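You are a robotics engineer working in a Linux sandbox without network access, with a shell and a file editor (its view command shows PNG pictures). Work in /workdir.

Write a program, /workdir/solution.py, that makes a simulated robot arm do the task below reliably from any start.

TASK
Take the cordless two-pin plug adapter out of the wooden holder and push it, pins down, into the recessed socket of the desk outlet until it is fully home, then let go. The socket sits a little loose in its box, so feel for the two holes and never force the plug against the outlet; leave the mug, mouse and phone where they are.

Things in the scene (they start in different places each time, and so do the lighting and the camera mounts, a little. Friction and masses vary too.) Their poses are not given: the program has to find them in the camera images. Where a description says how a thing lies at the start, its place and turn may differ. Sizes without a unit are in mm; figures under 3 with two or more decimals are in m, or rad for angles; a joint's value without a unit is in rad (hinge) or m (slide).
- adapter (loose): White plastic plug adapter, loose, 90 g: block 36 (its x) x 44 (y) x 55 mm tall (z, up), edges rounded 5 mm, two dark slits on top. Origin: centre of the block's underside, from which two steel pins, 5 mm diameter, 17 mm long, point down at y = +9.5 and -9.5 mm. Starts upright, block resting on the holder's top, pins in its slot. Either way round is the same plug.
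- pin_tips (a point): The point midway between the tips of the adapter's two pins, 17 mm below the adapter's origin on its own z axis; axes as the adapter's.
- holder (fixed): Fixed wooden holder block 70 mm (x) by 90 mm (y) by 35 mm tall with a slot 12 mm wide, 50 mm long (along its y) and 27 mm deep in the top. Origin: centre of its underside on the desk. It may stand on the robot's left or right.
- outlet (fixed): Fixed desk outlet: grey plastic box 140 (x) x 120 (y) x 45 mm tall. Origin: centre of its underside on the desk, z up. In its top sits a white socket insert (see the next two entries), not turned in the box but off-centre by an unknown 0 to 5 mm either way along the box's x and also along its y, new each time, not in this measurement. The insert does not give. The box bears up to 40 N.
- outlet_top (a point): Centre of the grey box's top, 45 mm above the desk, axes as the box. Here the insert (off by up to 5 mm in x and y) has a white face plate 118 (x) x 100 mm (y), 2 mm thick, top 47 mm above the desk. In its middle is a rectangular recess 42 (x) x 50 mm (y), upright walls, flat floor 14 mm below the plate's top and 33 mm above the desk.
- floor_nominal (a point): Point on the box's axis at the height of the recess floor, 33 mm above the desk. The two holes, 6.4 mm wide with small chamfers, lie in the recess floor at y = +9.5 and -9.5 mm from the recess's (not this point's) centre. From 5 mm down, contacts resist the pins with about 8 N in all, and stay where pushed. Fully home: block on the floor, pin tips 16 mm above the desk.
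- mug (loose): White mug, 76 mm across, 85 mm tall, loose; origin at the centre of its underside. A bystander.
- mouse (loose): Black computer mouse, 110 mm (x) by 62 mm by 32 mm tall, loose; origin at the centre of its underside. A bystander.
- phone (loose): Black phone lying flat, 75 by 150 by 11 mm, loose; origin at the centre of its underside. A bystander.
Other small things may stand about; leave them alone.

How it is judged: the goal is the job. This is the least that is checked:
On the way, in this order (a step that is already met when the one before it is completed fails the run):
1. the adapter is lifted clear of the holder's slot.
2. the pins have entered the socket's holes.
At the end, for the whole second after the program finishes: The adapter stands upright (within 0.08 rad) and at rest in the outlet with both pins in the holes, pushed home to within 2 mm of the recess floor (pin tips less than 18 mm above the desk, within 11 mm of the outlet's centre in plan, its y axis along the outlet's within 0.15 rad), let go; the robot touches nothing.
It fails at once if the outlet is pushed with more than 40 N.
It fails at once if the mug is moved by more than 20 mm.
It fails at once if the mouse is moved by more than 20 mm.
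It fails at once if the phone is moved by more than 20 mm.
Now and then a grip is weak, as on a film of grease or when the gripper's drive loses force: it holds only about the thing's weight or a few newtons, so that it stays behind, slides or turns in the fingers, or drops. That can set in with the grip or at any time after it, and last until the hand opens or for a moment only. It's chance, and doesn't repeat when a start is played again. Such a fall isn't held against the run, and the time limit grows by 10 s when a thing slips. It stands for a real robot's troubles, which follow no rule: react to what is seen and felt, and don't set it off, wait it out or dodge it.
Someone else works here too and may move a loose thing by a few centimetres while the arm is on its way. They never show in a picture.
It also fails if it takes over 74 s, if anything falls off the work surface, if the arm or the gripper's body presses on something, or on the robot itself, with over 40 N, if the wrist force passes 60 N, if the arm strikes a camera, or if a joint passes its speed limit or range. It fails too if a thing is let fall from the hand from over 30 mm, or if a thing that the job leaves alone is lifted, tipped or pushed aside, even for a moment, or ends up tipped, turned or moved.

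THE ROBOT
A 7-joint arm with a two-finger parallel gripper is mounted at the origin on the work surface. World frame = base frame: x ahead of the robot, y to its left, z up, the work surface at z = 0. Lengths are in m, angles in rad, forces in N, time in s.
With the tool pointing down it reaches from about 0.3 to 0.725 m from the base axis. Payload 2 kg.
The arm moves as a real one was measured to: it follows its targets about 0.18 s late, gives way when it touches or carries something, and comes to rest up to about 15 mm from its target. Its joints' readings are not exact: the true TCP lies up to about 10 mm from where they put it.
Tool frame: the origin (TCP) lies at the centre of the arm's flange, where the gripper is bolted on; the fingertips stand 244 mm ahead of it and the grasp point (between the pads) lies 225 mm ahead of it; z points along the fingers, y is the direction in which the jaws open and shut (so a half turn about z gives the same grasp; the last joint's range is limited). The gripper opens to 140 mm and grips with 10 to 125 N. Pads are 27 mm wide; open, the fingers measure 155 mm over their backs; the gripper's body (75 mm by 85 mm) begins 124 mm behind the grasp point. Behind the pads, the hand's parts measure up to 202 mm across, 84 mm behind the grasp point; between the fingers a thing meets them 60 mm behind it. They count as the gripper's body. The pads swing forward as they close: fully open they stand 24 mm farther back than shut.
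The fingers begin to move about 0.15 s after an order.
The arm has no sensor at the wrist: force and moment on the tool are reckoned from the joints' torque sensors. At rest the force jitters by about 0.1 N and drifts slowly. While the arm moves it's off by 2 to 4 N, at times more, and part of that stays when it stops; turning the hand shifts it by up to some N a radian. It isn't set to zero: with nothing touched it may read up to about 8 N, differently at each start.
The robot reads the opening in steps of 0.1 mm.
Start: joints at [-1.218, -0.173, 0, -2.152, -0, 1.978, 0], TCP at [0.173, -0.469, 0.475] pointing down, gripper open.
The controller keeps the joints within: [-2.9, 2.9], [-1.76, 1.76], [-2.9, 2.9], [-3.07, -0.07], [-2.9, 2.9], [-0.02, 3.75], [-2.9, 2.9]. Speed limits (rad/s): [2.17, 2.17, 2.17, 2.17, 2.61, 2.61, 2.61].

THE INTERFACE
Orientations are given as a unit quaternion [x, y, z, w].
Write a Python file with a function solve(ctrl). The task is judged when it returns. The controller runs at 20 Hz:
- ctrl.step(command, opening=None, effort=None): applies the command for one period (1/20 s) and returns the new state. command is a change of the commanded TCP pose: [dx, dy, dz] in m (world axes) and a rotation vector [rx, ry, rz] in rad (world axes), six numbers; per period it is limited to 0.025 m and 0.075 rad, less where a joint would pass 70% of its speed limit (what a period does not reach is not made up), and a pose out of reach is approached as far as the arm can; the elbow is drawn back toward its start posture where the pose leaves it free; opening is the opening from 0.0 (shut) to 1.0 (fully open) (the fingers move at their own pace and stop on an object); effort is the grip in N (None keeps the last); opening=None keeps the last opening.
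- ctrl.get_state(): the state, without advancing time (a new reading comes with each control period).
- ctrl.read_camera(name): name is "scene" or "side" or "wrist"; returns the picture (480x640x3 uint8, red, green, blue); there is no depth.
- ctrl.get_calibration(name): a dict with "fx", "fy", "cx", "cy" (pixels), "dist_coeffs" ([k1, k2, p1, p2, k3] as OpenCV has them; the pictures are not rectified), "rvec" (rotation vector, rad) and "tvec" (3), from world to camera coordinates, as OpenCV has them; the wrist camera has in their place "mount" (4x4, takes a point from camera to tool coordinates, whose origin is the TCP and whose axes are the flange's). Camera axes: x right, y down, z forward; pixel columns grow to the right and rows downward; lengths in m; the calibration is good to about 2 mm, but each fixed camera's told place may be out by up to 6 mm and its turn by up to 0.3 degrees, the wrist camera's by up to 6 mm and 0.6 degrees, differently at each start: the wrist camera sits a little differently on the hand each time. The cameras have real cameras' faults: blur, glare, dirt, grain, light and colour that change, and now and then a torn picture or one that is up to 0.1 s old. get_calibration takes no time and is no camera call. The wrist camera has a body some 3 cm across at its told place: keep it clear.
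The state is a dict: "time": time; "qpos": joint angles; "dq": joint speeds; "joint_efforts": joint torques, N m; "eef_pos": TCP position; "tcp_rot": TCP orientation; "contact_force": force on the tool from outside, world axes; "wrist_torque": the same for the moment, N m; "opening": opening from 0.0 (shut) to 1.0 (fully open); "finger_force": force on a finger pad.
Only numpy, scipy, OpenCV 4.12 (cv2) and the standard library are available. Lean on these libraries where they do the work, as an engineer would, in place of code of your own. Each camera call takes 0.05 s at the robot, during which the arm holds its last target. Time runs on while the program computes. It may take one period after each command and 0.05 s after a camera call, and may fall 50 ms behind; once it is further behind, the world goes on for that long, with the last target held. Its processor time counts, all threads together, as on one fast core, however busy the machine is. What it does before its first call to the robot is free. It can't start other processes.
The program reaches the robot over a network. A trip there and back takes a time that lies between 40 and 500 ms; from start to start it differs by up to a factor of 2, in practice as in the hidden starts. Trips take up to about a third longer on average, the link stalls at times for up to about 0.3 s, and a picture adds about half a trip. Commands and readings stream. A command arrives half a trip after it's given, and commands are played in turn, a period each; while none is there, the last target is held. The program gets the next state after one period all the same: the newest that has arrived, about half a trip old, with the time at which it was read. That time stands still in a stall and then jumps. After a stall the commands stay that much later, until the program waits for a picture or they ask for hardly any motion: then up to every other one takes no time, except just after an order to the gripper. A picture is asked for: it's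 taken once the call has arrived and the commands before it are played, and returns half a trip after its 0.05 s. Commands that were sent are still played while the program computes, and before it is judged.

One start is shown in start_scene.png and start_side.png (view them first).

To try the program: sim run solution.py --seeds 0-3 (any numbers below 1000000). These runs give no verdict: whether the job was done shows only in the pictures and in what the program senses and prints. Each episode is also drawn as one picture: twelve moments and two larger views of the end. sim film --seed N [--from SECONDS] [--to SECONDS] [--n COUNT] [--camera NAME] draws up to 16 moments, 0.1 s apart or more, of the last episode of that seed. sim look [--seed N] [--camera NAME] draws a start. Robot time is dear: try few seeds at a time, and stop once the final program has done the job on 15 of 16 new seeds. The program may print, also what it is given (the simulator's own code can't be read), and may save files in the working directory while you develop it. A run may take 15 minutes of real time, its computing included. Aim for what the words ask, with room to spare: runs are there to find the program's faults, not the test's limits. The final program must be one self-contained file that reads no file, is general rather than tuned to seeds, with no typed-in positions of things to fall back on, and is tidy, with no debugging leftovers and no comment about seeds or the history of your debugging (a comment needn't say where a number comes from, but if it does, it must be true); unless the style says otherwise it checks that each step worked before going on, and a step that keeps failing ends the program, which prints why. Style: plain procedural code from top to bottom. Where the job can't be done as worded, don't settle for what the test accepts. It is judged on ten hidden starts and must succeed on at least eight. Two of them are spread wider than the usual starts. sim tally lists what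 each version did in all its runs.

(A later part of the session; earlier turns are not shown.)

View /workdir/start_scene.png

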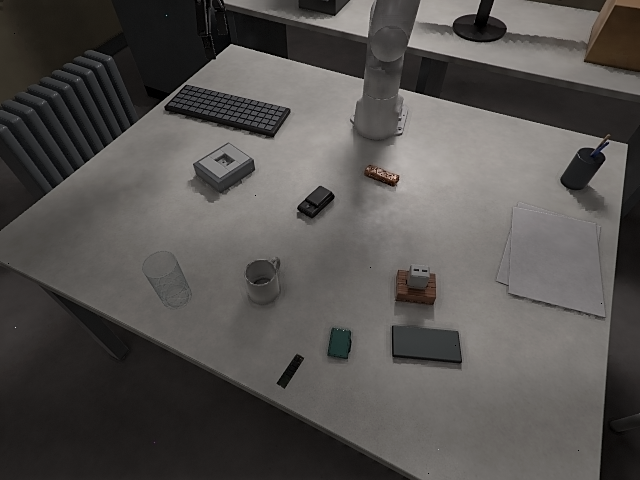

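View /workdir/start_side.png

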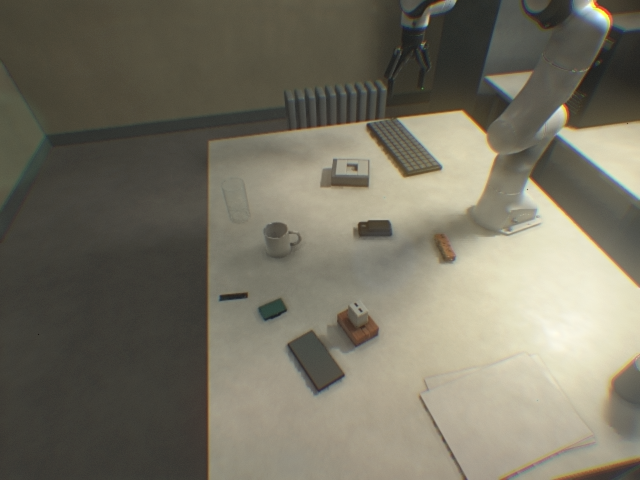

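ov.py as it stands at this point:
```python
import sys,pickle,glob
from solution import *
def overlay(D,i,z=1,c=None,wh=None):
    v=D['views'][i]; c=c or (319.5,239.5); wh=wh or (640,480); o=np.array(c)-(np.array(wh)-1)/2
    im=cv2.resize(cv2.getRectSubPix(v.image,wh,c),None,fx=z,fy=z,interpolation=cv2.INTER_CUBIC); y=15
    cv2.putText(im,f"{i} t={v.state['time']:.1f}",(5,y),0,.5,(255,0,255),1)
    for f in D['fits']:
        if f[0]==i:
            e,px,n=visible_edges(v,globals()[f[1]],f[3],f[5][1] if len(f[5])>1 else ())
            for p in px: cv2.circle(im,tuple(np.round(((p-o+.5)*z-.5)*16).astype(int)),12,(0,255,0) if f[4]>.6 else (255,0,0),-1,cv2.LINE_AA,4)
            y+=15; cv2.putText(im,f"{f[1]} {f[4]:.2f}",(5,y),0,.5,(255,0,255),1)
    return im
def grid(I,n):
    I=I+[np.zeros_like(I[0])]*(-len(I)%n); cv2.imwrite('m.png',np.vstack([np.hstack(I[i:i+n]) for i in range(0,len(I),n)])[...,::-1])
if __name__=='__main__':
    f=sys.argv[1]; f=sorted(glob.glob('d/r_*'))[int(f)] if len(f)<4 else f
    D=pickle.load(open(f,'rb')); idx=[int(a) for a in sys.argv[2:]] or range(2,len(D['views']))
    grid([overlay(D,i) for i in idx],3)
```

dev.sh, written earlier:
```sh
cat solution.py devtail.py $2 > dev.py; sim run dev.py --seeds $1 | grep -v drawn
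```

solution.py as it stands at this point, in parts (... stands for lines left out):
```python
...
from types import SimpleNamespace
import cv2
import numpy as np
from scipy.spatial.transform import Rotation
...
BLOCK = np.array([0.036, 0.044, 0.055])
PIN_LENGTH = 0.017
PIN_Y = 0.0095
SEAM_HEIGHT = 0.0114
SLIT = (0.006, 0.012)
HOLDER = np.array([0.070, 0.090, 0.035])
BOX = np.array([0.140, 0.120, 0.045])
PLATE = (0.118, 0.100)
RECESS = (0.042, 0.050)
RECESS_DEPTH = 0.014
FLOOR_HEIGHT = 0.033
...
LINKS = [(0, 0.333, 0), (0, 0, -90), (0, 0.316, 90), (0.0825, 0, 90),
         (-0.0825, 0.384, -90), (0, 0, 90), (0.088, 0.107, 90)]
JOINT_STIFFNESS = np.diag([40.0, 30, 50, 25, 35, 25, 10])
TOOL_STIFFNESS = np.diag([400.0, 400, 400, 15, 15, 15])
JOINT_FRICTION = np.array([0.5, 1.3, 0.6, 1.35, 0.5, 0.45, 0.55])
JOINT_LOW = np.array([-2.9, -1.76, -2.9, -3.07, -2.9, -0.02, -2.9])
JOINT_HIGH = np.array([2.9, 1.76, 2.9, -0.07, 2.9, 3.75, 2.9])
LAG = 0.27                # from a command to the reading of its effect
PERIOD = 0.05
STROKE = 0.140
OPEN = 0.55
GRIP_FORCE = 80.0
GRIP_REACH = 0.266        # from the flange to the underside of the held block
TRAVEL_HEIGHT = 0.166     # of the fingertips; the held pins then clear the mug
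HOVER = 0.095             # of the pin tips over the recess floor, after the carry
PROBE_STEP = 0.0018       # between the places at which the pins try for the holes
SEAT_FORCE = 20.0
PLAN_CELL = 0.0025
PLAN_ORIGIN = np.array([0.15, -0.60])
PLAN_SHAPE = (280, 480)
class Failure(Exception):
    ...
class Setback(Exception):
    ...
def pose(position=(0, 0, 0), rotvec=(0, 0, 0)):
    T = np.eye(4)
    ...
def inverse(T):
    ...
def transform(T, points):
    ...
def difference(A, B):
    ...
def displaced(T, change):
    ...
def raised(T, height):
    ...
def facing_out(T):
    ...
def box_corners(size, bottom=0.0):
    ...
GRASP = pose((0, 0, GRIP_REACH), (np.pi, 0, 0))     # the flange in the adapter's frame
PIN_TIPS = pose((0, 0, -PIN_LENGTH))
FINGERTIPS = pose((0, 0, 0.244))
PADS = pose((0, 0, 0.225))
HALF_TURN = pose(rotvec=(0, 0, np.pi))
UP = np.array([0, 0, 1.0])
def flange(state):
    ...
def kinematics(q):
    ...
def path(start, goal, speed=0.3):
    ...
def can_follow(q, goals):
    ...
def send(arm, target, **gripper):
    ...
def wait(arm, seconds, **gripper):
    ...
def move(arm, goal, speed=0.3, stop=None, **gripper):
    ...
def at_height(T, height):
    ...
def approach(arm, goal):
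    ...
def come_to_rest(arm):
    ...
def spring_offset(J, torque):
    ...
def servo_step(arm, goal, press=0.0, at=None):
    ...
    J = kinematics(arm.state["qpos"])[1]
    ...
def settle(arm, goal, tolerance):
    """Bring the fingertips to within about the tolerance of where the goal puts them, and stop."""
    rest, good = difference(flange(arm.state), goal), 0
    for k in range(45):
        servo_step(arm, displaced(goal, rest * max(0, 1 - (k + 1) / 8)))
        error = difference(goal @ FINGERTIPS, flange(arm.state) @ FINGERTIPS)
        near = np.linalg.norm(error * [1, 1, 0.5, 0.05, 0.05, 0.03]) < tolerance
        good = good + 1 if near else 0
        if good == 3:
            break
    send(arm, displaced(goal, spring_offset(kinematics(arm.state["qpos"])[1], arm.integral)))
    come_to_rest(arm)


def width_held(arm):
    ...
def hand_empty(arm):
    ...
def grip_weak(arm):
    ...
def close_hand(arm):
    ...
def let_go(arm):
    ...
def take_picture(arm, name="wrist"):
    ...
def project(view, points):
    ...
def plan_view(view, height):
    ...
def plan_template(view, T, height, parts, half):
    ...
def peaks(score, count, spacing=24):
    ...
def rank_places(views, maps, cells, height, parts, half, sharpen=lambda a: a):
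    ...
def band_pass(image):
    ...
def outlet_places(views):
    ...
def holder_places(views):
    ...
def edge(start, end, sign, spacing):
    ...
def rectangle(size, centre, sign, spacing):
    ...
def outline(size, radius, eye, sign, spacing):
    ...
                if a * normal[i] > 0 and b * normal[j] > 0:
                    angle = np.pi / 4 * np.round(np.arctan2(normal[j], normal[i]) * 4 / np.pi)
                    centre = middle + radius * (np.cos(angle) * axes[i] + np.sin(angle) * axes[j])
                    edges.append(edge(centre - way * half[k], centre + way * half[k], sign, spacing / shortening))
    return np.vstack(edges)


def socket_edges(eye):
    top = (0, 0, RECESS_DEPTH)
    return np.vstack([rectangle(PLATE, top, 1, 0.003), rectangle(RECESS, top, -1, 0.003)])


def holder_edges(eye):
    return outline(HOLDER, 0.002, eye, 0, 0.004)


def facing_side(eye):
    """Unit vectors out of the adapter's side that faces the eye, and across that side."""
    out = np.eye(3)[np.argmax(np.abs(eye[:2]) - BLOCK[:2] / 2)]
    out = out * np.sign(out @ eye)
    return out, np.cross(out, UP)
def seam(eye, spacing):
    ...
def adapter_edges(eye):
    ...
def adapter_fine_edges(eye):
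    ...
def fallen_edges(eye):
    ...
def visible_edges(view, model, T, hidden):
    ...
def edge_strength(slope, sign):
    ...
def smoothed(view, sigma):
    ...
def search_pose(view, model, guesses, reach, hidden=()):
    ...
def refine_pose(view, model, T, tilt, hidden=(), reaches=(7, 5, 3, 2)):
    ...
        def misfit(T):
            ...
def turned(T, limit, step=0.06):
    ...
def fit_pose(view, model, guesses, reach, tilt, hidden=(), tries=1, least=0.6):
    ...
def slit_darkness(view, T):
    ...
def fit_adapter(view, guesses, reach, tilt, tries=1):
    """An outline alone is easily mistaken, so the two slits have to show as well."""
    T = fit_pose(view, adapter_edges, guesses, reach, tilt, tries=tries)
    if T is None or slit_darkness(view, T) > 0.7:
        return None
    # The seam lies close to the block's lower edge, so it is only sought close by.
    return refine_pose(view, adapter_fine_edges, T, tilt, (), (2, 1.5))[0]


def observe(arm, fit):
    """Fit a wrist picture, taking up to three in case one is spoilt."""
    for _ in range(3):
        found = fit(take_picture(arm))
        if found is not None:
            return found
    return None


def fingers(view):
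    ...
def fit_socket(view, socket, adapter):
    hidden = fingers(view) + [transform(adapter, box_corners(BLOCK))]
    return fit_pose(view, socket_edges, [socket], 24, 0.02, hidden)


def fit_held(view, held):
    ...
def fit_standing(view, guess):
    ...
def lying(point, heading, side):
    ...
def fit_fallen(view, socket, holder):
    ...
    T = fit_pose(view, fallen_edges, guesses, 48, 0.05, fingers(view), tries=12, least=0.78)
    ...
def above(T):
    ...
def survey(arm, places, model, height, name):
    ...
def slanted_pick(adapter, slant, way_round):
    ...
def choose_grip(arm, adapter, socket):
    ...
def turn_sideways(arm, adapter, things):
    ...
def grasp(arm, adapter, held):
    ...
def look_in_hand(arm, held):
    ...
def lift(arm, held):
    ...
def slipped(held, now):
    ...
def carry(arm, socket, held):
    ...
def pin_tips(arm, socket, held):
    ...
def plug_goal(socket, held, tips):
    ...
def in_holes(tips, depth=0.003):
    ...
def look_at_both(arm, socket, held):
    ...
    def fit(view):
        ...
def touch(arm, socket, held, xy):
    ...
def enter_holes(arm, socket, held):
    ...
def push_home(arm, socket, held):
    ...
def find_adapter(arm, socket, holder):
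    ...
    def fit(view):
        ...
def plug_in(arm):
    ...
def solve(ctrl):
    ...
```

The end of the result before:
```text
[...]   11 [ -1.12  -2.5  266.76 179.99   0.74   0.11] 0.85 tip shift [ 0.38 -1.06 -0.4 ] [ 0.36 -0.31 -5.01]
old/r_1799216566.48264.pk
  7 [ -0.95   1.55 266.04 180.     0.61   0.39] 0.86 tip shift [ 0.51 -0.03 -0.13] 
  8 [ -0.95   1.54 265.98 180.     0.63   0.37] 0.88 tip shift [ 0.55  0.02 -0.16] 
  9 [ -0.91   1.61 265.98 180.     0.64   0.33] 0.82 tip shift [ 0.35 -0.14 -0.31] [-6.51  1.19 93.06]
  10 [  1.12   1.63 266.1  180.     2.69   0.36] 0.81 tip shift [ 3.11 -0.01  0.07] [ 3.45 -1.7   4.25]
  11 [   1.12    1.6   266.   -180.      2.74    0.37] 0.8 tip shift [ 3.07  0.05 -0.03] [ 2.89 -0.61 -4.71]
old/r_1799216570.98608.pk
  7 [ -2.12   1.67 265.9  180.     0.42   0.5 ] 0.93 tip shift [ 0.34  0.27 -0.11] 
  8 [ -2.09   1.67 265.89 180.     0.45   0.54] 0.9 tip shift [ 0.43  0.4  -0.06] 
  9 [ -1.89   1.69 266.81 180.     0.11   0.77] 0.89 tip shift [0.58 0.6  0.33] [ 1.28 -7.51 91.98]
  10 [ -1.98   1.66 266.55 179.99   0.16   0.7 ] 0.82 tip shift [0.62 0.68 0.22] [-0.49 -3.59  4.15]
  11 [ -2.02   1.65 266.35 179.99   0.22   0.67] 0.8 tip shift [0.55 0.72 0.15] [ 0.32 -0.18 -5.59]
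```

```bash
cd /workdir; python3 - <<'E'
s=open('solution.py').read()
def rep(a,b):
    global s
    assert s.count(a)==1,a
    s=s.replace(a,b)
rep('''    # The seam lies close to the block's lower edge, so it is only sought close by.
    return refine_pose(view, adapter_fine_edges, T, tilt, (), (2, 1.5))[0]
''','''    # The seam and the block's lower edge may be taken for each other: try it leaning either way.
    across = facing_side((inverse(T) @ view.camera)[:3, 3])[1]
    fits = [refine_pose(view, adapter_fine_edges, T @ pose(BLOCK * UP, lean * across) @ pose(-BLOCK * UP),
                        tilt, (), (2, 1.5)) for lean in (0, -0.035, 0.035)]
    return max(fits, key=lambda f: f[1])[0]
''')
open('solution.py','w').write(s)
E
python3 replay.py | grep -v '^  1[56]' | cut -c1-70; cat > so.py <<'E'
from ov import *
np.set_printoptions(suppress=True,linewidth=200,precision=2)
def six(T): return np.r_[T[:3,3]*1000,Rotation.from_matrix(T[:3,:3]).as_euler('xyz',degrees=True)]
def m2(eye):
    e=socket_edges(eye); out=np.cross(e[:,3:6],UP); s=eye-e[:,:3]
    return e[(e[:,6]<0)|((s*out).sum(1)<0.1*s[:,2])]
for f in sorted(glob.glob('d/r_*')):
    D=pickle.load(open(f,'rb'))
    for x in [x for x in D['fits'] if x[1]=='socket_edges'][2:6]:
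        T,q=refine_pose(D['views'][x[0]],m2,x[3],.02,x[5][1]); print(f[-8:],x[0],six(x[3]),six(inverse(x[3])@T),round(q,2))
E
python3 so.py
```

```text
d/r_1799217388_1893.pk
  7 [   0.02    3.99  266.41 -179.99    1.3     0.12] 0.81 tip shift [
  8 [   0.09    3.99  266.52 -179.99    1.34    0.09] 0.84 tip shift [
  13 [ -6.07   3.9  273.86 179.35 -27.84   1.4 ] 0.8 tip shift [0.23 0
  14 [ -6.04   3.87 273.6  179.41 -27.63   1.29] 0.77 tip shift [ 0.11
  17 [ -6.86   4.09 273.77 179.77 -28.83   0.57] 0.72 tip shift [-0.63
d/r_1799217388_3073.pk
  7 [ -3.47   0.24 263.74 180.    -1.83   0.08] 0.88 tip shift [-3.34 
  8 [ -3.71   0.23 263.67 180.    -2.07   0.07] 0.79 tip shift [-3.6  
  12 [  7.18   0.35 270.52 179.96  27.12  -0.09] 0.88 tip shift [-1.13
  13 [  8.39   0.45 271.37 179.94  28.1   -0.13] 0.91 tip shift [-1.45
  14 [  8.27   0.32 270.96 179.99  27.91  -0.03] 0.83 tip shift [-0.49
d/r_1799217388_3152.pk
  7 [  0.05   0.59 267.34 179.99   1.61  -0.35] 0.86 tip shift [ 0.75 
  8 [  0.1    0.6  267.39 179.99   1.63  -0.33] 0.84 tip shift [ 0.72 
  12 [ -6.51   0.68 273.68 179.79 -28.09   0.45] 0.84 tip shift [0.13 
  13 [ -6.47   0.67 273.47 179.81 -27.86   0.41] 0.75 tip shift [-0.1 
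  14 [ -6.92   0.78 273.26 179.77 -28.11   0.51] 0.81 tip shift [0.03 
d/r_1799217388_702.pk
  7 [  1.5   -0.25 266.91 180.     1.23  -0.22] 0.73 tip shift [ 0.88 
  8 [  1.51  -0.24 266.9  179.99   1.24  -0.2 ] 0.85 tip shift [ 0.72 
  12 [  -7.14   -0.02  271.69 -179.74  -26.32   -0.56] 0.84 tip shift 
  13 [  -7.18    0.02  272.07 -179.78  -26.7    -0.48] 0.86 tip shift 
  14 [  -7.49   -0.2   270.85 -179.86  -25.96   -0.3 ] 0.78 tip shift 
drop/r_1799216732_310.pk
  7 [ -2.17   6.37 265.5  179.99   1.01   0.06] 0.7 tip shift [ 0.78 -
  8 [ -2.12   6.44 266.02 179.99   0.84   0.06] 0.74 tip shift [ 0.78 
  9 [ -2.07   6.38 266.19 179.98   0.84   0.04] 0.71 tip shift [-2.64 
  10 [ -2.09   6.34 265.78 179.97   0.99   0.03] 0.7 tip shift [ 0.87 
  11 [ -5.39   6.27 265.18 179.97  -2.19   0.07] 0.85 tip shift [-3.37
old/r_1799216519.52251.pk
  7 [ -0.35   6.45 265.7  180.     0.57   0.05] 0.78 tip shift [ 0.4  
  8 [ -0.34   6.44 265.65 179.99   0.6    0.05] 0.8 tip shift [ 0.39 -
  9 [ -0.13   6.46 266.3  179.98   0.55   0.06] 0.79 tip shift [-1.45 
  10 [ -3.55   6.26 264.75 179.98  -2.35   0.1 ] 0.77 tip shift [-4.49
  11 [ -1.19   6.41 265.89 179.98  -0.37   0.07] 0.86 tip shift [-0.88
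old/r_1799216519.52325.pk
  7 [ -2.02  -0.55 266.53 180.     0.68   0.43] 0.87 tip shift [ 0.41 
  8 [ -1.98  -0.53 266.59 180.     0.69   0.47] 0.87 tip shift [ 0.46 
  9 [ -1.86  -0.4  267.1  180.     0.57   0.55] 0.85 tip shift [-0.97 
  10 [ -1.88  -0.41 266.97 179.99   0.63   0.47] 0.87 tip shift [ 0.32
  11 [ -1.92  -0.42 266.84 179.99   0.65   0.47] 0.89 tip shift [ 0.37
old/r_1799216519.52687.pk
  7 [ -1.19  -2.62 266.25 180.     0.95   0.03] 0.88 tip shift [ 0.28 
  8 [ -1.18  -2.61 266.31 180.     0.94   0.03] 0.89 tip shift [ 0.29 
  9 [ -1.05  -2.51 266.93 179.99   0.73   0.11] 0.87 tip shift [ 0.34 
  10 [ -1.08  -2.49 266.89 179.99   0.73   0.1 ] 0.88 tip shift [ 0.39
  11 [ -1.12  -2.5  266.76 179.99   0.74   0.11] 0.85 tip shift [ 0.38
old/r_1799216566.48264.pk
  7 [ -0.95   1.55 266.04 180.     0.61   0.39] 0.86 tip shift [ 0.51 
  8 [ -0.95   1.54 265.98 180.     0.63   0.37] 0.88 tip shift [ 0.55 
  9 [ -0.91   1.61 265.98 180.     0.64   0.33] 0.82 tip shift [ 0.35 
  10 [ -0.94   1.6  265.93 180.     0.64   0.33] 0.83 tip shift [ 0.45
  11 [ -0.95   1.58 265.89 180.     0.65   0.35] 0.86 tip shift [ 0.38
old/r_1799216570.98608.pk
  7 [ -2.12   1.67 265.9  180.     0.42   0.5 ] 0.93 tip shift [ 0.34 
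  8 [ -2.09   1.67 265.89 180.     0.45   0.54] 0.9 tip shift [ 0.43  
  9 [ -1.89   1.69 266.81 180.     0.11   0.77] 0.89 tip shift [0.58 0
  10 [ -1.98   1.66 266.55 179.99   0.16   0.7 ] 0.82 tip shift [0.62 
  11 [ -2.02   1.65 266.35 179.99   0.22   0.67] 0.8 tip shift [0.55 0
_1893.pk 15 [541.11 285.23  38.89   0.08  -0.94   1.96] [ 0.05  0.02 -0.02  0.19  0.23 -0.01] 1.0
_1893.pk 16 [538.67 286.62  37.62   0.37  -0.94   2.29] [ 0.05 -0.05 -0.4  -0.09  0.55 -0.06] 1.0
_1893.pk 17 [538.52 286.87  37.49   0.45  -0.74   2.32] [ 0.04 -0.03 -0.3  -0.13  0.41 -0.04] 1.0
_1893.pk 18 [538.54 286.78  37.43   0.31  -0.74   2.23] [-0.01 -0.02 -0.23  0.08  0.39 -0.04] 0.98
_3073.pk 14 [ 556.51 -186.98   40.     -0.81   -1.51  -23.09] [ 0.06  0.02  0.23 -0.23 -0.28  0.05] 1.0
_3073.pk 15 [ 557.03 -185.65   39.34   -1.14   -1.28  -22.72] [-0.02  0.02 -0.07 -0.13  0.07  0.05] 0.97
_3073.pk 16 [ 557.03 -185.83   39.3    -1.07   -1.13  -22.74] [-0.01 -0.   -0.03  0.01  0.04 -0.  ] 0.97
_3073.pk 17 [ 557.03 -185.84   39.24   -1.36   -1.21  -22.73] [ 0.    0.02  0.01 -0.09 -0.02  0.03] 0.97
_3152.pk 14 [565.93 237.83  40.57  -0.44  -1.17  27.99] [ 0.18  0.02 -0.1   0.22  0.36 -0.  ] 0.99
_3152.pk 15 [564.34 240.49  41.64  -0.28  -2.88  28.32] [ 0.12 -0.04 -1.1  -0.04  1.51 -0.06] 0.93
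_3152.pk 16 [564.41 240.81  41.89  -0.24  -2.98  28.4 ] [ 0.09 -0.09 -1.11 -0.03  1.57 -0.11] 0.95
_3152.pk 17 [564.3  240.83  41.77  -0.08  -2.72  28.44] [ 0.08 -0.13 -0.97 -0.08  1.39 -0.18] 0.97
8_702.pk 14 [615.67 219.87  36.97  -0.78  -0.71  19.75] [ 0.13  0.02 -0.07  0.17  0.26 -0.02] 0.99
8_702.pk 15 [614.27 223.77  37.9   -0.33  -2.44  20.  ] [ 0.06  0.01 -1.13  0.21  1.65 -0.02] 1.0
8_702.pk 16 [614.29 224.4   37.3   -0.92  -1.72  20.22] [-0.15 -0.13 -0.51  0.77  1.13 -0.27] 0.95
8_702.pk 17 [614.3  224.25  37.3   -0.66  -1.58  20.13] [-0.1  -0.05 -0.46  0.51  0.94 -0.14] 1.0
```

```bash
cd /workdir; python3 - <<'E'
s=open('solution.py').read()
def rep(a,b):
    global s
    assert s.count(a)==1,a
    s=s.replace(a,b)
def between(a,b,new):
    global s
    i=s.index(a); j=s.index(b,i); s=s[:i]+new+s[j:]
between("    # The seam and the block's lower","def observe",'''    # The seam lies close to the block's lower edge, so it is only sought close by.
    return refine_pose(view, adapter_fine_edges, T, tilt, (), (2, 1.5))[0]


''')
between("def socket_edges","def holder_edges",'''def socket_edges(eye):
    """The recess and the plate, less those of the plate's edges that show their thickness."""
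    plate = rectangle(PLATE, RECESS_DEPTH * UP, 1, 0.003)
    sight = eye - plate[:, :3]
    crisp = np.sum(sight * np.cross(plate[:, 3:6], UP), 1) < 0.2 * sight[:, 2]
    return np.vstack([plate[crisp], rectangle(RECESS, RECESS_DEPTH * UP, -1, 0.003)])


''')
rep("for k in range(45):","for k in range(38):")
open('solution.py','w').write(s)
E
mv d/r_* drop; sh dev.sh 19-22 t_drop.py | grep -v 'survey\|shares\|choose'
```

```text
seed 19: stopped at 74.00 s: out of time (74.0 s, 10.02 s of it while the program computed)
  peaks (forces smoothed over 0.04 s; joint_speed as a share of its limit): {'wrist_N': 7.21, 'joint_speed': 0.27}
  printed:
    d/r_1799217736_1893.pk
     10.2- 10.4 find_adapter in socket [-133.21 -541.64   -4.33   -0.82    1.29  -27.34]
     10.4- 15.1 grasp [  -0.96    3.95  267.16 -179.99    0.93    0.97]
     15.1- 16.8 lift [  -0.92    3.95  267.29 -179.99    0.93    0.99]
    Trying again: drop test.
     21.4- 27.5 find_adapter in socket [ -18.36 -384.51  -20.27 -129.93   88.84  145.57]
     27.5- 38.1 grasp !the adapter is no longer where it was ff=0 w=77.0
    Trying again: the adapter is no longer where it was.
     41.0- 46.1 find_adapter in socket [ -19.31 -383.83  -20.25 -129.46   88.84  145.57]
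     46.1- 57.4 grasp !the adapter is no longer where it was ff=0 w=77.0
    Trying again: the adapter is no longer where it was.
     60.2- 65.7 find_adapter in socket [ -19.26 -383.89  -20.25 -129.27   88.84  145.57]
     65.7- 73.9 grasp !ended ff=0 w=77.0
seed 20: ran (74.76 s, 4.25 s of it while the program computed)
  peaks (forces smoothed over 0.04 s; joint_speed as a share of its limit): {'wrist_N': 21.33, 'joint_speed': 0.5}
  printed:
    d/r_1799217736_3152.pk
      9.9- 10.1 find_adapter in socket [-315.87 -445.34   -1.26   -0.04    1.24  -26.33]
     10.1- 14.4 grasp [  -0.97    0.63  266.78 -180.      1.12    0.5 ]
     14.4- 15.7 lift [ -0.95   0.64 266.87 180.     1.1    0.51]
    Trying again: drop test.
     19.6- 22.3 find_adapter in socket [-258.03 -335.92  -12.83   89.37   -1.38  159.21]
     22.3- 34.4 grasp [ -22.64    0.79  262.89 -135.29    0.05  -90.05]
     34.4- 35.8 lift [ -22.6     0.75  262.66 -135.49    0.06  -90.06]
     35.8- 42.0 carry 
     42.0- 42.2 look_at_both held [ -17.94    1.08  266.12 -137.08   -0.62  -89.35] tips [ -5.44 -16.36  90.72]
     44.8- 45.0 look_at_both held [ -17.94    1.08  266.12 -137.08   -0.62  -89.35] tips [ 2.83 -4.44  5.09]
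     46.4- 48.4 touch tips [ 0.34 -0.36 -1.92] F [ 0.87 -1.9   1.09]
     49.8- 50.0 look_at_both held [ -17.94    1.08  266.12 -137.08   -0.62  -89.35] tips [ 1.53 -1.93  3.63]
     50.0- 52.0 touch tips [ 0.12 -1.73 -1.48] F [1.85 0.24 1.55]
     53.3- 53.5 look_at_both held [ -17.94    1.08  266.12 -137.08   -0.62  -89.35] tips [0.79 1.61 2.69]
     53.5- 55.2 touch tips [-0.4   2.12 -4.99] F [ 2.31 -0.59 -2.32]
     55.2- 55.3 look_at_both held [ -17.94    1.08  266.12 -137.08   -0.62  -89.35] tips [-0.2   2.09 -5.44]
    Trying again: the adapter has slipped in the hand.
     57.4- 57.6 find_adapter in socket [ 0.14 -2.97 10.47 -0.71 -0.38  0.9 ]
     57.6- 67.8 grasp [  -0.89    0.75  267.15 -180.      0.06    1.07]
     67.8- 68.0 look_at_both held [  -0.89    0.75  267.15 -180.      0.06    1.07] tips [ 1.01 -3.26 -5.95]
     68.0- 70.8 push_home tips [ -0.21  -2.69 -18.2 ] F [-0.84 -6.1  20.96]
     73.1- 73.3 find_adapter in socket [ 0.25  0.17 -0.81  0.17  0.44  0.7 ]
    The adapter is home.
seed 21: ran (58.15 s, 12.51 s of it while the program computed)
  peaks (forces smoothed over 0.04 s; joint_speed as a share of its limit): {'wrist_N': 21.57, 'joint_speed': 0.27}
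  printed:
    d/r_1799217736_3073.pk
      7.5-  7.8 find_adapter in socket [-230.26  382.98    7.95    0.52   -0.16   -1.38]
      7.8- 13.3 grasp [ -0.67   0.31 265.2  180.     0.79   0.01]
     13.3- 14.6 lift [ -0.67   0.31 265.18 180.     0.81   0.01]
    Trying again: drop test.
     19.2- 22.5 find_adapter in socket [-63.65  79.54 -13.36  90.38  -0.95 124.33]
     22.5- 25.6 turn_sideways !the hand met something on its way to the adapter ff=0 w=77.0
    Trying again: the hand met something on its way to the adapter.
     27.6- 30.9 find_adapter in socket [-63.16  80.43 -13.36  90.39  -0.94 123.18]
     30.9- 34.0 turn_sideways !the hand met something on its way to the adapter ff=0 w=77.0
    Trying again: the hand met something on its way to the adapter.
     36.0- 39.6 find_adapter in socket [-63.12  80.43 -13.36  90.39  -0.94 123.3 ]
     39.6- 42.8 turn_sideways !the hand met something on its way to the adapter ff=0 w=77.0
    Trying again: the hand met something on its way to the adapter.
     44.8- 48.1 find_adapter in socket [-63.07  80.42 -13.36  90.39  -0.94 123.29]
     48.1- 51.2 turn_sideways !the hand met something on its way to the adapter ff=0 w=77.0
    Trying again: the hand met something on its way to the adapter.
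     53.3- 56.8 find_adapter in socket [-63.09  80.42 -13.36  90.39  -0.94 123.29]
    Stopped: the adapter is not home after five tries.
seed 22: stopped at 74.00 s: out of time (74.0 s, 4.54 s of it while the program computed)
  peaks (forces smoothed over 0.04 s; joint_speed as a share of its limit): {'wrist_N': 28.73, 'joint_speed': 0.69}
  printed:
    d/r_1799217736_702.pk
      9.9- 10.0 find_adapter in socket [-254.75 -405.48   -2.54   -0.2     1.09  -10.31]
     10.0- 14.4 grasp [  0.14  -0.24 266.75 180.     1.36   0.03]
     14.4- 15.6 lift [  0.18  -0.23 266.8  180.     1.39   0.03]
    Trying again: drop test.
     19.9- 23.0 find_adapter in socket [-155.25 -240.15  -14.49   89.22   -0.6   178.24]
     23.0- 33.9 grasp [ -22.7    -0.08  263.25 -134.92    0.13  -90.12]
     33.9- 35.1 lift [ -22.53   -0.18  262.67 -135.57    0.22  -90.22]
     35.1- 41.7 carry 
     41.7- 41.9 look_at_both held [ -22.53   -0.18  262.67 -135.57    0.22  -90.22] tips [-145.64   38.94    6.35]
     45.8- 47.0 look_at_both held [ -22.53   -0.18  262.67 -135.57    0.22  -90.22] tips [-127.36   18.73  -29.58]
     49.4- 49.4 touch tips [-123.08   22.01  -29.31] F [-6.42 -3.74 11.91]
     51.9- 52.0 look_at_both held [ -22.53   -0.18  262.67 -135.57    0.22  -90.22] tips [-117.72   14.53  -30.89]
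     54.4- 54.4 touch tips [-124.14   23.5   -30.92] F [-3.95 -4.01 12.54]
     56.9- 57.0 look_at_both held [ -22.53   -0.18  262.67 -135.57    0.22  -90.22] tips [-124.73   29.05  -30.25]
     59.5- 59.5 touch tips [-127.97   33.56  -30.34] F [-5.87 -0.95 14.03]
     62.0- 62.1 look_at_both held [ -22.53   -0.18  262.67 -135.57    0.22  -90.22] tips [-120.63   32.97  -29.45]
     64.5- 64.5 touch tips [-122.46   36.1   -29.77] F [-3.49 -2.22 16.03]
     66.9- 67.1 look_at_both held [ -22.53   -0.18  262.67 -135.57    0.22  -90.22] tips [-119.51   29.13  -29.71]
     69.5- 69.5 touch tips [-125.83   35.16  -29.62] F [-4.97 -1.99 15.02]
     71.9- 72.1 look_at_both held [ -22.53   -0.18  262.67 -135.57    0.22  -90.22] tips [-127.17   33.39  -30.54]
4 run
```

```bash
cd /workdir; python3 - <<'E'
from ov import *
np.set_printoptions(suppress=True,linewidth=200,precision=2)
L=lambda n:pickle.load(open(f'd/r_1799217736_{n}.pk','rb'))
A,B,C,D=L(1893),L(3152),L(3073),L(702)
for d,k,s in D['log'][::8]:
    if 23<s['time']<43: print(round(s['time'],1),s['qpos'],s['eef_pos'])
print([(f[0],f[1][:9],round(f[4],2)) for f in A['fits'] if 8<f[0]<15])
print([(f[0],f[1][:9],round(f[4],2),round(slit_darkness(A['views'][f[0]],f[3]),2)) for f in A['fits'] if 10<f[0]<15])
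for X in(A,B,C,D):
    best={}
    for f in X['fits']:
        k=(f[0],f[1])
        if k not in best or f[4]>best[k][4]: best[k]=f
    X['fits']=list(best.values())
grid([overlay(A,10),overlay(A,11),overlay(A,12),overlay(B,12),overlay(B,13),overlay(B,14),overlay(B,15),overlay(C,9),overlay(D,14)],3)
E
```

View /workdir/m.png

```text
23.3 [-0.09  0.    0.02 -1.94 -0.02  1.95 -0.08] [ 0.56 -0.04  0.48]
23.7 [-0.09  0.07  0.02 -2.03 -0.02  2.08 -0.08] [ 0.56 -0.04  0.41]
24.1 [-0.08  0.08  0.02 -2.03 -0.02  2.09 -0.09] [ 0.56 -0.04  0.41]
24.5 [-0.05  0.08  0.03 -2.02 -0.1   2.05 -0.16] [ 0.56 -0.02  0.41]
24.9 [-0.01  0.11  0.05 -1.98 -0.21  2.   -0.27] [0.57 0.01 0.4 ]
25.3 [ 0.05  0.14  0.07 -1.97 -0.36  1.95 -0.42] [0.57 0.05 0.39]
25.7 [ 0.12  0.16  0.09 -1.97 -0.51  1.93 -0.58] [0.56 0.08 0.38]
26.1 [ 0.18  0.16  0.09 -2.03 -0.65  1.93 -0.72] [0.55 0.11 0.36]
26.5 [ 0.22  0.13  0.09 -2.12 -0.78  1.97 -0.84] [0.53 0.12 0.35]
26.9 [ 0.25  0.09  0.09 -2.2  -0.87  2.01 -0.92] [0.51 0.13 0.34]
27.3 [ 0.26  0.07  0.09 -2.24 -0.9   2.02 -0.95] [0.5  0.13 0.33]
27.7 [ 0.27  0.07  0.08 -2.24 -0.9   2.03 -0.96] [0.5  0.13 0.33]
28.1 [ 0.29  0.08  0.07 -2.26 -0.91  2.05 -0.95] [0.49 0.14 0.32]
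28.5 [ 0.32  0.15  0.05 -2.27 -0.94  2.09 -0.87] [0.49 0.15 0.28]
28.9 [ 0.35  0.22  0.04 -2.27 -0.96  2.12 -0.81] [0.48 0.16 0.25]
29.3 [ 0.38  0.25  0.02 -2.27 -0.97  2.14 -0.77] [0.48 0.16 0.23]
29.7 [ 0.4   0.26 -0.   -2.27 -0.97  2.14 -0.77] [0.48 0.16 0.23]
30.1 [ 0.42  0.26 -0.03 -2.27 -0.97  2.15 -0.75] [0.48 0.16 0.23]
30.8 [ 0.44  0.26 -0.05 -2.27 -0.98  2.15 -0.75] [0.48 0.16 0.23]
31.2 [ 0.44  0.28 -0.07 -2.27 -1.    2.18 -0.75] [0.48 0.15 0.22]
31.6 [ 0.44  0.34 -0.12 -2.27 -1.06  2.25 -0.71] [0.49 0.14 0.19]
32.0 [ 0.45  0.34 -0.12 -2.27 -1.06  2.25 -0.71] [0.49 0.14 0.19]
32.4 [ 0.46  0.35 -0.13 -2.27 -1.07  2.26 -0.7 ] [0.49 0.14 0.19]
32.8 [ 0.47  0.35 -0.14 -2.26 -1.07  2.26 -0.69] [0.49 0.14 0.19]
33.4 [ 0.47  0.35 -0.15 -2.26 -1.07  2.26 -0.69] [0.49 0.14 0.19]
34.0 [ 0.48  0.35 -0.15 -2.26 -1.07  2.26 -0.69] [0.49 0.14 0.19]
34.4 [ 0.48  0.35 -0.16 -2.26 -1.07  2.26 -0.69] [0.49 0.14 0.19]
34.8 [ 0.48  0.3  -0.16 -2.26 -1.07  2.24 -0.72] [0.5  0.14 0.22]
35.3 [ 0.49  0.28 -0.16 -2.26 -1.07  2.23 -0.73] [0.5  0.14 0.22]
35.7 [ 0.49  0.2  -0.16 -2.26 -1.02  2.17 -0.81] [0.5  0.14 0.27]
36.1 [ 0.5   0.06 -0.14 -2.26 -0.97  2.08 -0.92] [0.5  0.14 0.33]
36.5 [ 0.5   0.06 -0.13 -2.26 -0.96  2.07 -0.96] [0.49 0.14 0.33]
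36.9 [ 0.5   0.06 -0.11 -2.26 -0.95  2.07 -1.08] [0.49 0.15 0.33]
37.3 [ 0.5   0.07 -0.09 -2.24 -0.94  2.05 -1.27] [0.49 0.16 0.33]
37.7 [ 0.5   0.1  -0.06 -2.2  -0.92  2.03 -1.52] [0.5  0.18 0.34]
38.1 [ 0.51  0.14 -0.04 -2.15 -0.9   2.   -1.8 ] [0.5  0.2  0.34]
38.5 [ 0.53  0.18 -0.02 -2.08 -0.87  1.96 -2.13] [0.51 0.23 0.34]
38.9 [ 0.55  0.23 -0.01 -2.   -0.85  1.93 -2.47] [0.52 0.25 0.34]
39.3 [ 0.54  0.28  0.04 -1.92 -0.83  1.87 -2.79] [0.52 0.28 0.34]
39.7 [ 0.12  0.39  0.56 -1.87 -0.97  1.71 -2.87] [0.52 0.29 0.33]
40.1 [-0.26  0.73  1.15 -1.83 -1.33  1.36 -2.87] [0.51 0.32 0.3 ]
40.5 [-0.34  1.08  1.42 -1.84 -1.53  1.09 -2.87] [0.48 0.33 0.28]
40.9 [-0.33  1.13  1.46 -1.92 -1.54  1.05 -2.88] [0.45 0.35 0.27]
41.3 [-0.31  1.19  1.48 -1.99 -1.54  1.01 -2.88] [0.4  0.36 0.25]
41.7 [-0.3   1.22  1.49 -2.02 -1.54  0.99 -2.88] [0.39 0.37 0.24]
42.1 [-0.3   1.22  1.49 -2.02 -1.54  0.99 -2.88] [0.39 0.37 0.24]
42.6 [-0.28  1.22  1.44 -2.02 -1.55  1.03 -2.88] [0.39 0.37 0.22]
[(9, 'fallen_ed', np.float64(0.21)), (9, 'fallen_ed', np.float64(0.2)), (9, 'fallen_ed', np.float64(0.27)), (9, 'fallen_ed', np.float64(0.24)), (9, 'fallen_ed', np.float64(0.25)), (9, 'fallen_ed', np.float64(0.2)), (9, 'fallen_ed', np.float64(0.27)), (9, 'fallen_ed', np.float64(0.19)), (9, 'fallen_ed', np.float64(0.18)), (9, 'fallen_ed', np.float64(0.51)), (9, 'fallen_ed', np.float64(0.3)), (9, 'fallen_ed', np.float64(0.19)), (10, 'fallen_ed', np.float64(0.95)), (10, 'fallen_ed', np.float64(0.94)), (10, 'fallen_ed', np.float64(0.89)), (10, 'fallen_ed', np.float64(0.89)), (10, 'fallen_ed', np.float64(0.6)), (10, 'fallen_ed', np.float64(0.59)), (10, 'fallen_ed', np.float64(0.63)), (10, 'fallen_ed', np.float64(0.66)), (10, 'fallen_ed', np.float64(0.2)), (10, 'fallen_ed', np.float64(0.33)), (10, 'fallen_ed', np.float64(0.5)), (10, 'fallen_ed', np.float64(0.29)), (11, 'adapter_e', np.float64(0.99)), (11, 'adapter_e', np.float64(0.75)), (11, 'adapter_f', np.float64(0.96)), (12, 'adapter_e', np.float64(0.99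)), (12, 'adapter_e', np.float64(0.86)), (13, 'adapter_e', np.float64(0.99)), (13, 'adapter_e', np.float64(0.87)), (14, 'adapter_e', np.float64(0.99)), (14, 'adapter_e', np.float64(0.85))]
[(11, 'adapter_e', np.float64(0.99), np.float64(0.6)), (11, 'adapter_e', np.float64(0.75), np.float64(0.6)), (11, 'adapter_f', np.float64(0.96), np.float64(0.6)), (12, 'adapter_e', np.float64(0.99), np.float64(0.72)), (12, 'adapter_e', np.float64(0.86), np.float64(0.73)), (13, 'adapter_e', np.float64(0.99), np.float64(0.73)), (13, 'adapter_e', np.float64(0.87), np.float64(0.73)), (14, 'adapter_e', np.float64(0.99), np.float64(0.73)), (14, 'adapter_e', np.float64(0.85), np.float64(0.73))]
```

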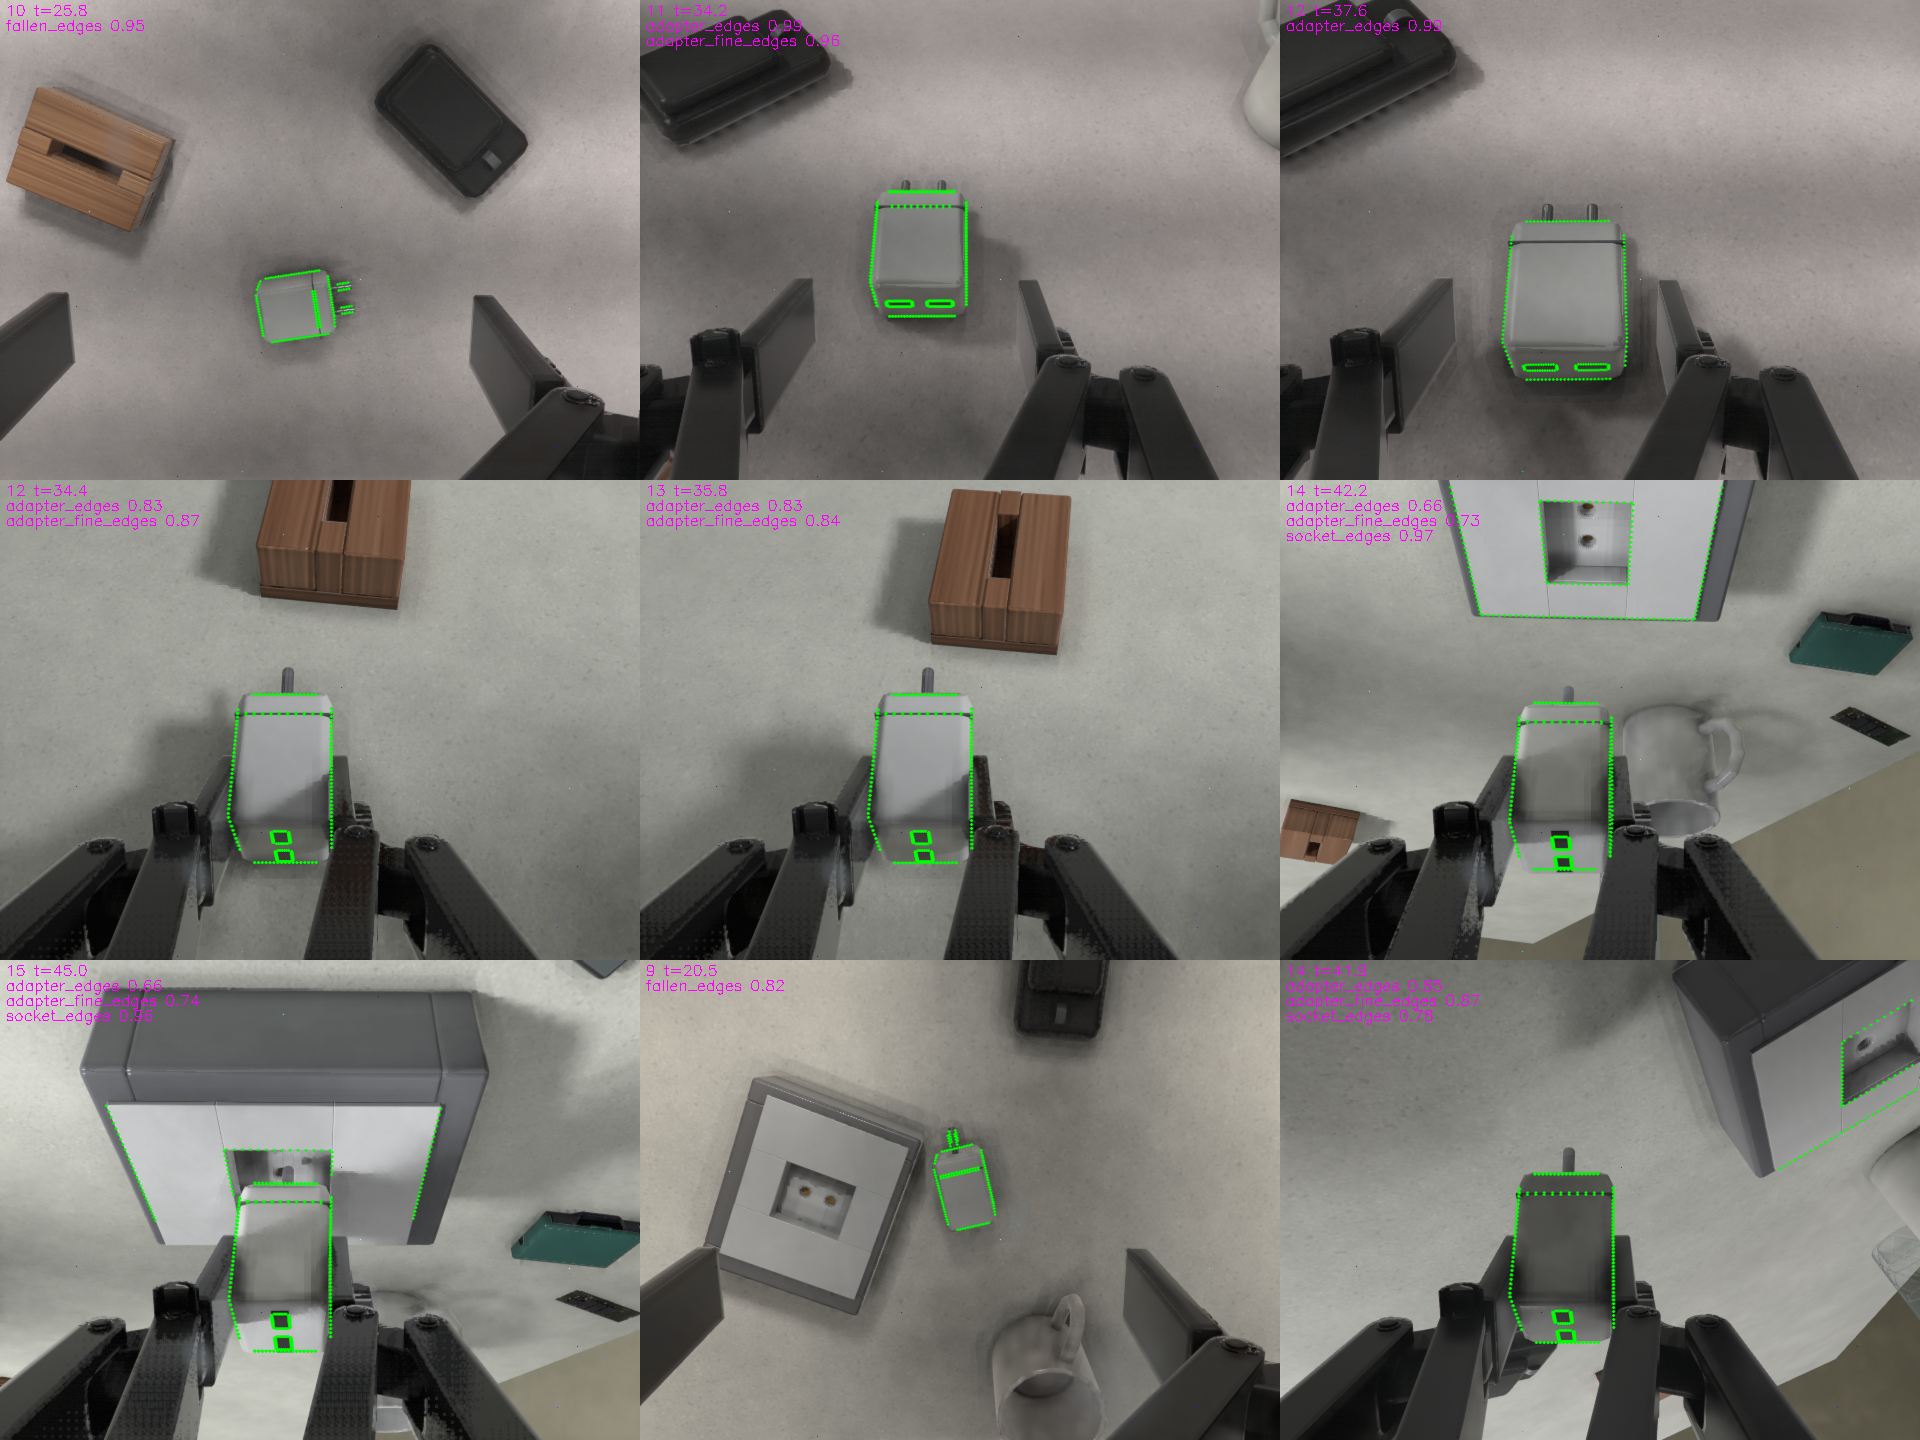

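```bash
cd /workdir; cat > sl.py <<'E'
from ov import *
slit_edges=lambda eye: np.vstack([rectangle(SLIT, (0, y, BLOCK[2]), -1, 0.001) for y in (-PIN_Y, PIN_Y)])
R=[]
for f in sorted(glob.glob('d/r_*')+glob.glob('old/r_17992165*')+glob.glob('drop/r_*')):
    D=pickle.load(open(f,'rb')); best={}
    for x in D['fits']:
        if x[1]=='adapter_edges' and x[4]>.55 and x[4]>best.get(x[0],[0]*5)[4]: best[x[0]]=x
    for i,x in best.items():
        v=D['views'][i]; R.append((round(refine_pose(v,slit_edges,x[3],1e-3,(),(2,))[1],2),round(x[4],2),round(slit_darkness(v,x[3]),2),f[-18:],i))
R.sort(); print(len(R))
for r in R[:45]: print(*r)
E
python3 sl.py
```

```text
242
0.0 0.69 1.0 _1799217130_702.pk 25
0.0 0.74 1.0 _1799217130_702.pk 9
0.62 0.61 3.5 1799217129_3152.pk 9
0.65 0.59 1.13 _1799217130_702.pk 26
0.65 0.6 1.14 _1799217130_702.pk 27
0.67 0.57 0.81 _1799217130_702.pk 17
0.67 0.58 0.8 _1799217130_702.pk 18
0.67 0.58 0.8 _1799217130_702.pk 19
0.68 0.61 0.8 _1799217130_702.pk 13
0.68 0.62 0.66 _1799217130_702.pk 31
0.69 0.69 0.94 1799217129_3152.pk 13
0.69 0.71 1.0 1799217129_1893.pk 9
0.75 0.56 0.27 1799217129_3152.pk 19
0.76 0.66 0.34 1799217736_3152.pk 14
0.83 0.66 0.31 1799217736_3152.pk 15
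0.83 0.67 0.31 1799217736_3152.pk 16
0.83 0.69 0.31 1799217736_3152.pk 17
0.83 0.73 0.32 1799217736_3152.pk 18
0.99 0.93 0.62 _1799217736_702.pk 11
1.0 0.65 0.29 1799217388_1893.pk 15
1.0 0.65 0.29 1799217388_1893.pk 16
1.0 0.66 0.3 1799217388_1893.pk 17
1.0 0.67 0.28 1799217388_1893.pk 18
1.0 0.67 0.34 _1799216732_310.pk 7
1.0 0.67 0.39 799216519.52251.pk 9
1.0 0.68 0.45 _1799216732_310.pk 9
1.0 0.69 0.35 799216570.98608.pk 11
1.0 0.7 0.26 1799217388_3152.pk 14
1.0 0.72 0.35 799216570.98608.pk 10
1.0 0.73 0.27 1799217388_3152.pk 15
1.0 0.73 0.27 1799217388_3152.pk 16
1.0 0.73 0.35 799216519.52325.pk 9
1.0 0.74 0.34 _1799216732_310.pk 8
1.0 0.74 0.38 _1799217388_702.pk 15
1.0 0.75 0.27 1799217388_3152.pk 18
1.0 0.75 0.27 1799217388_3152.pk 19
1.0 0.75 0.4 799216519.52251.pk 10
1.0 0.75 0.42 _1799216732_310.pk 10
1.0 0.75 0.43 _1799216732_310.pk 15
1.0 0.75 0.44 _1799216732_310.pk 17
1.0 0.75 0.44 _1799216732_310.pk 19
1.0 0.75 0.45 _1799216732_310.pk 13
1.0 0.75 0.45 _1799216732_310.pk 16
1.0 0.75 0.46 _1799216732_310.pk 14
1.0 0.75 0.46 _1799216732_310.pk 18
```

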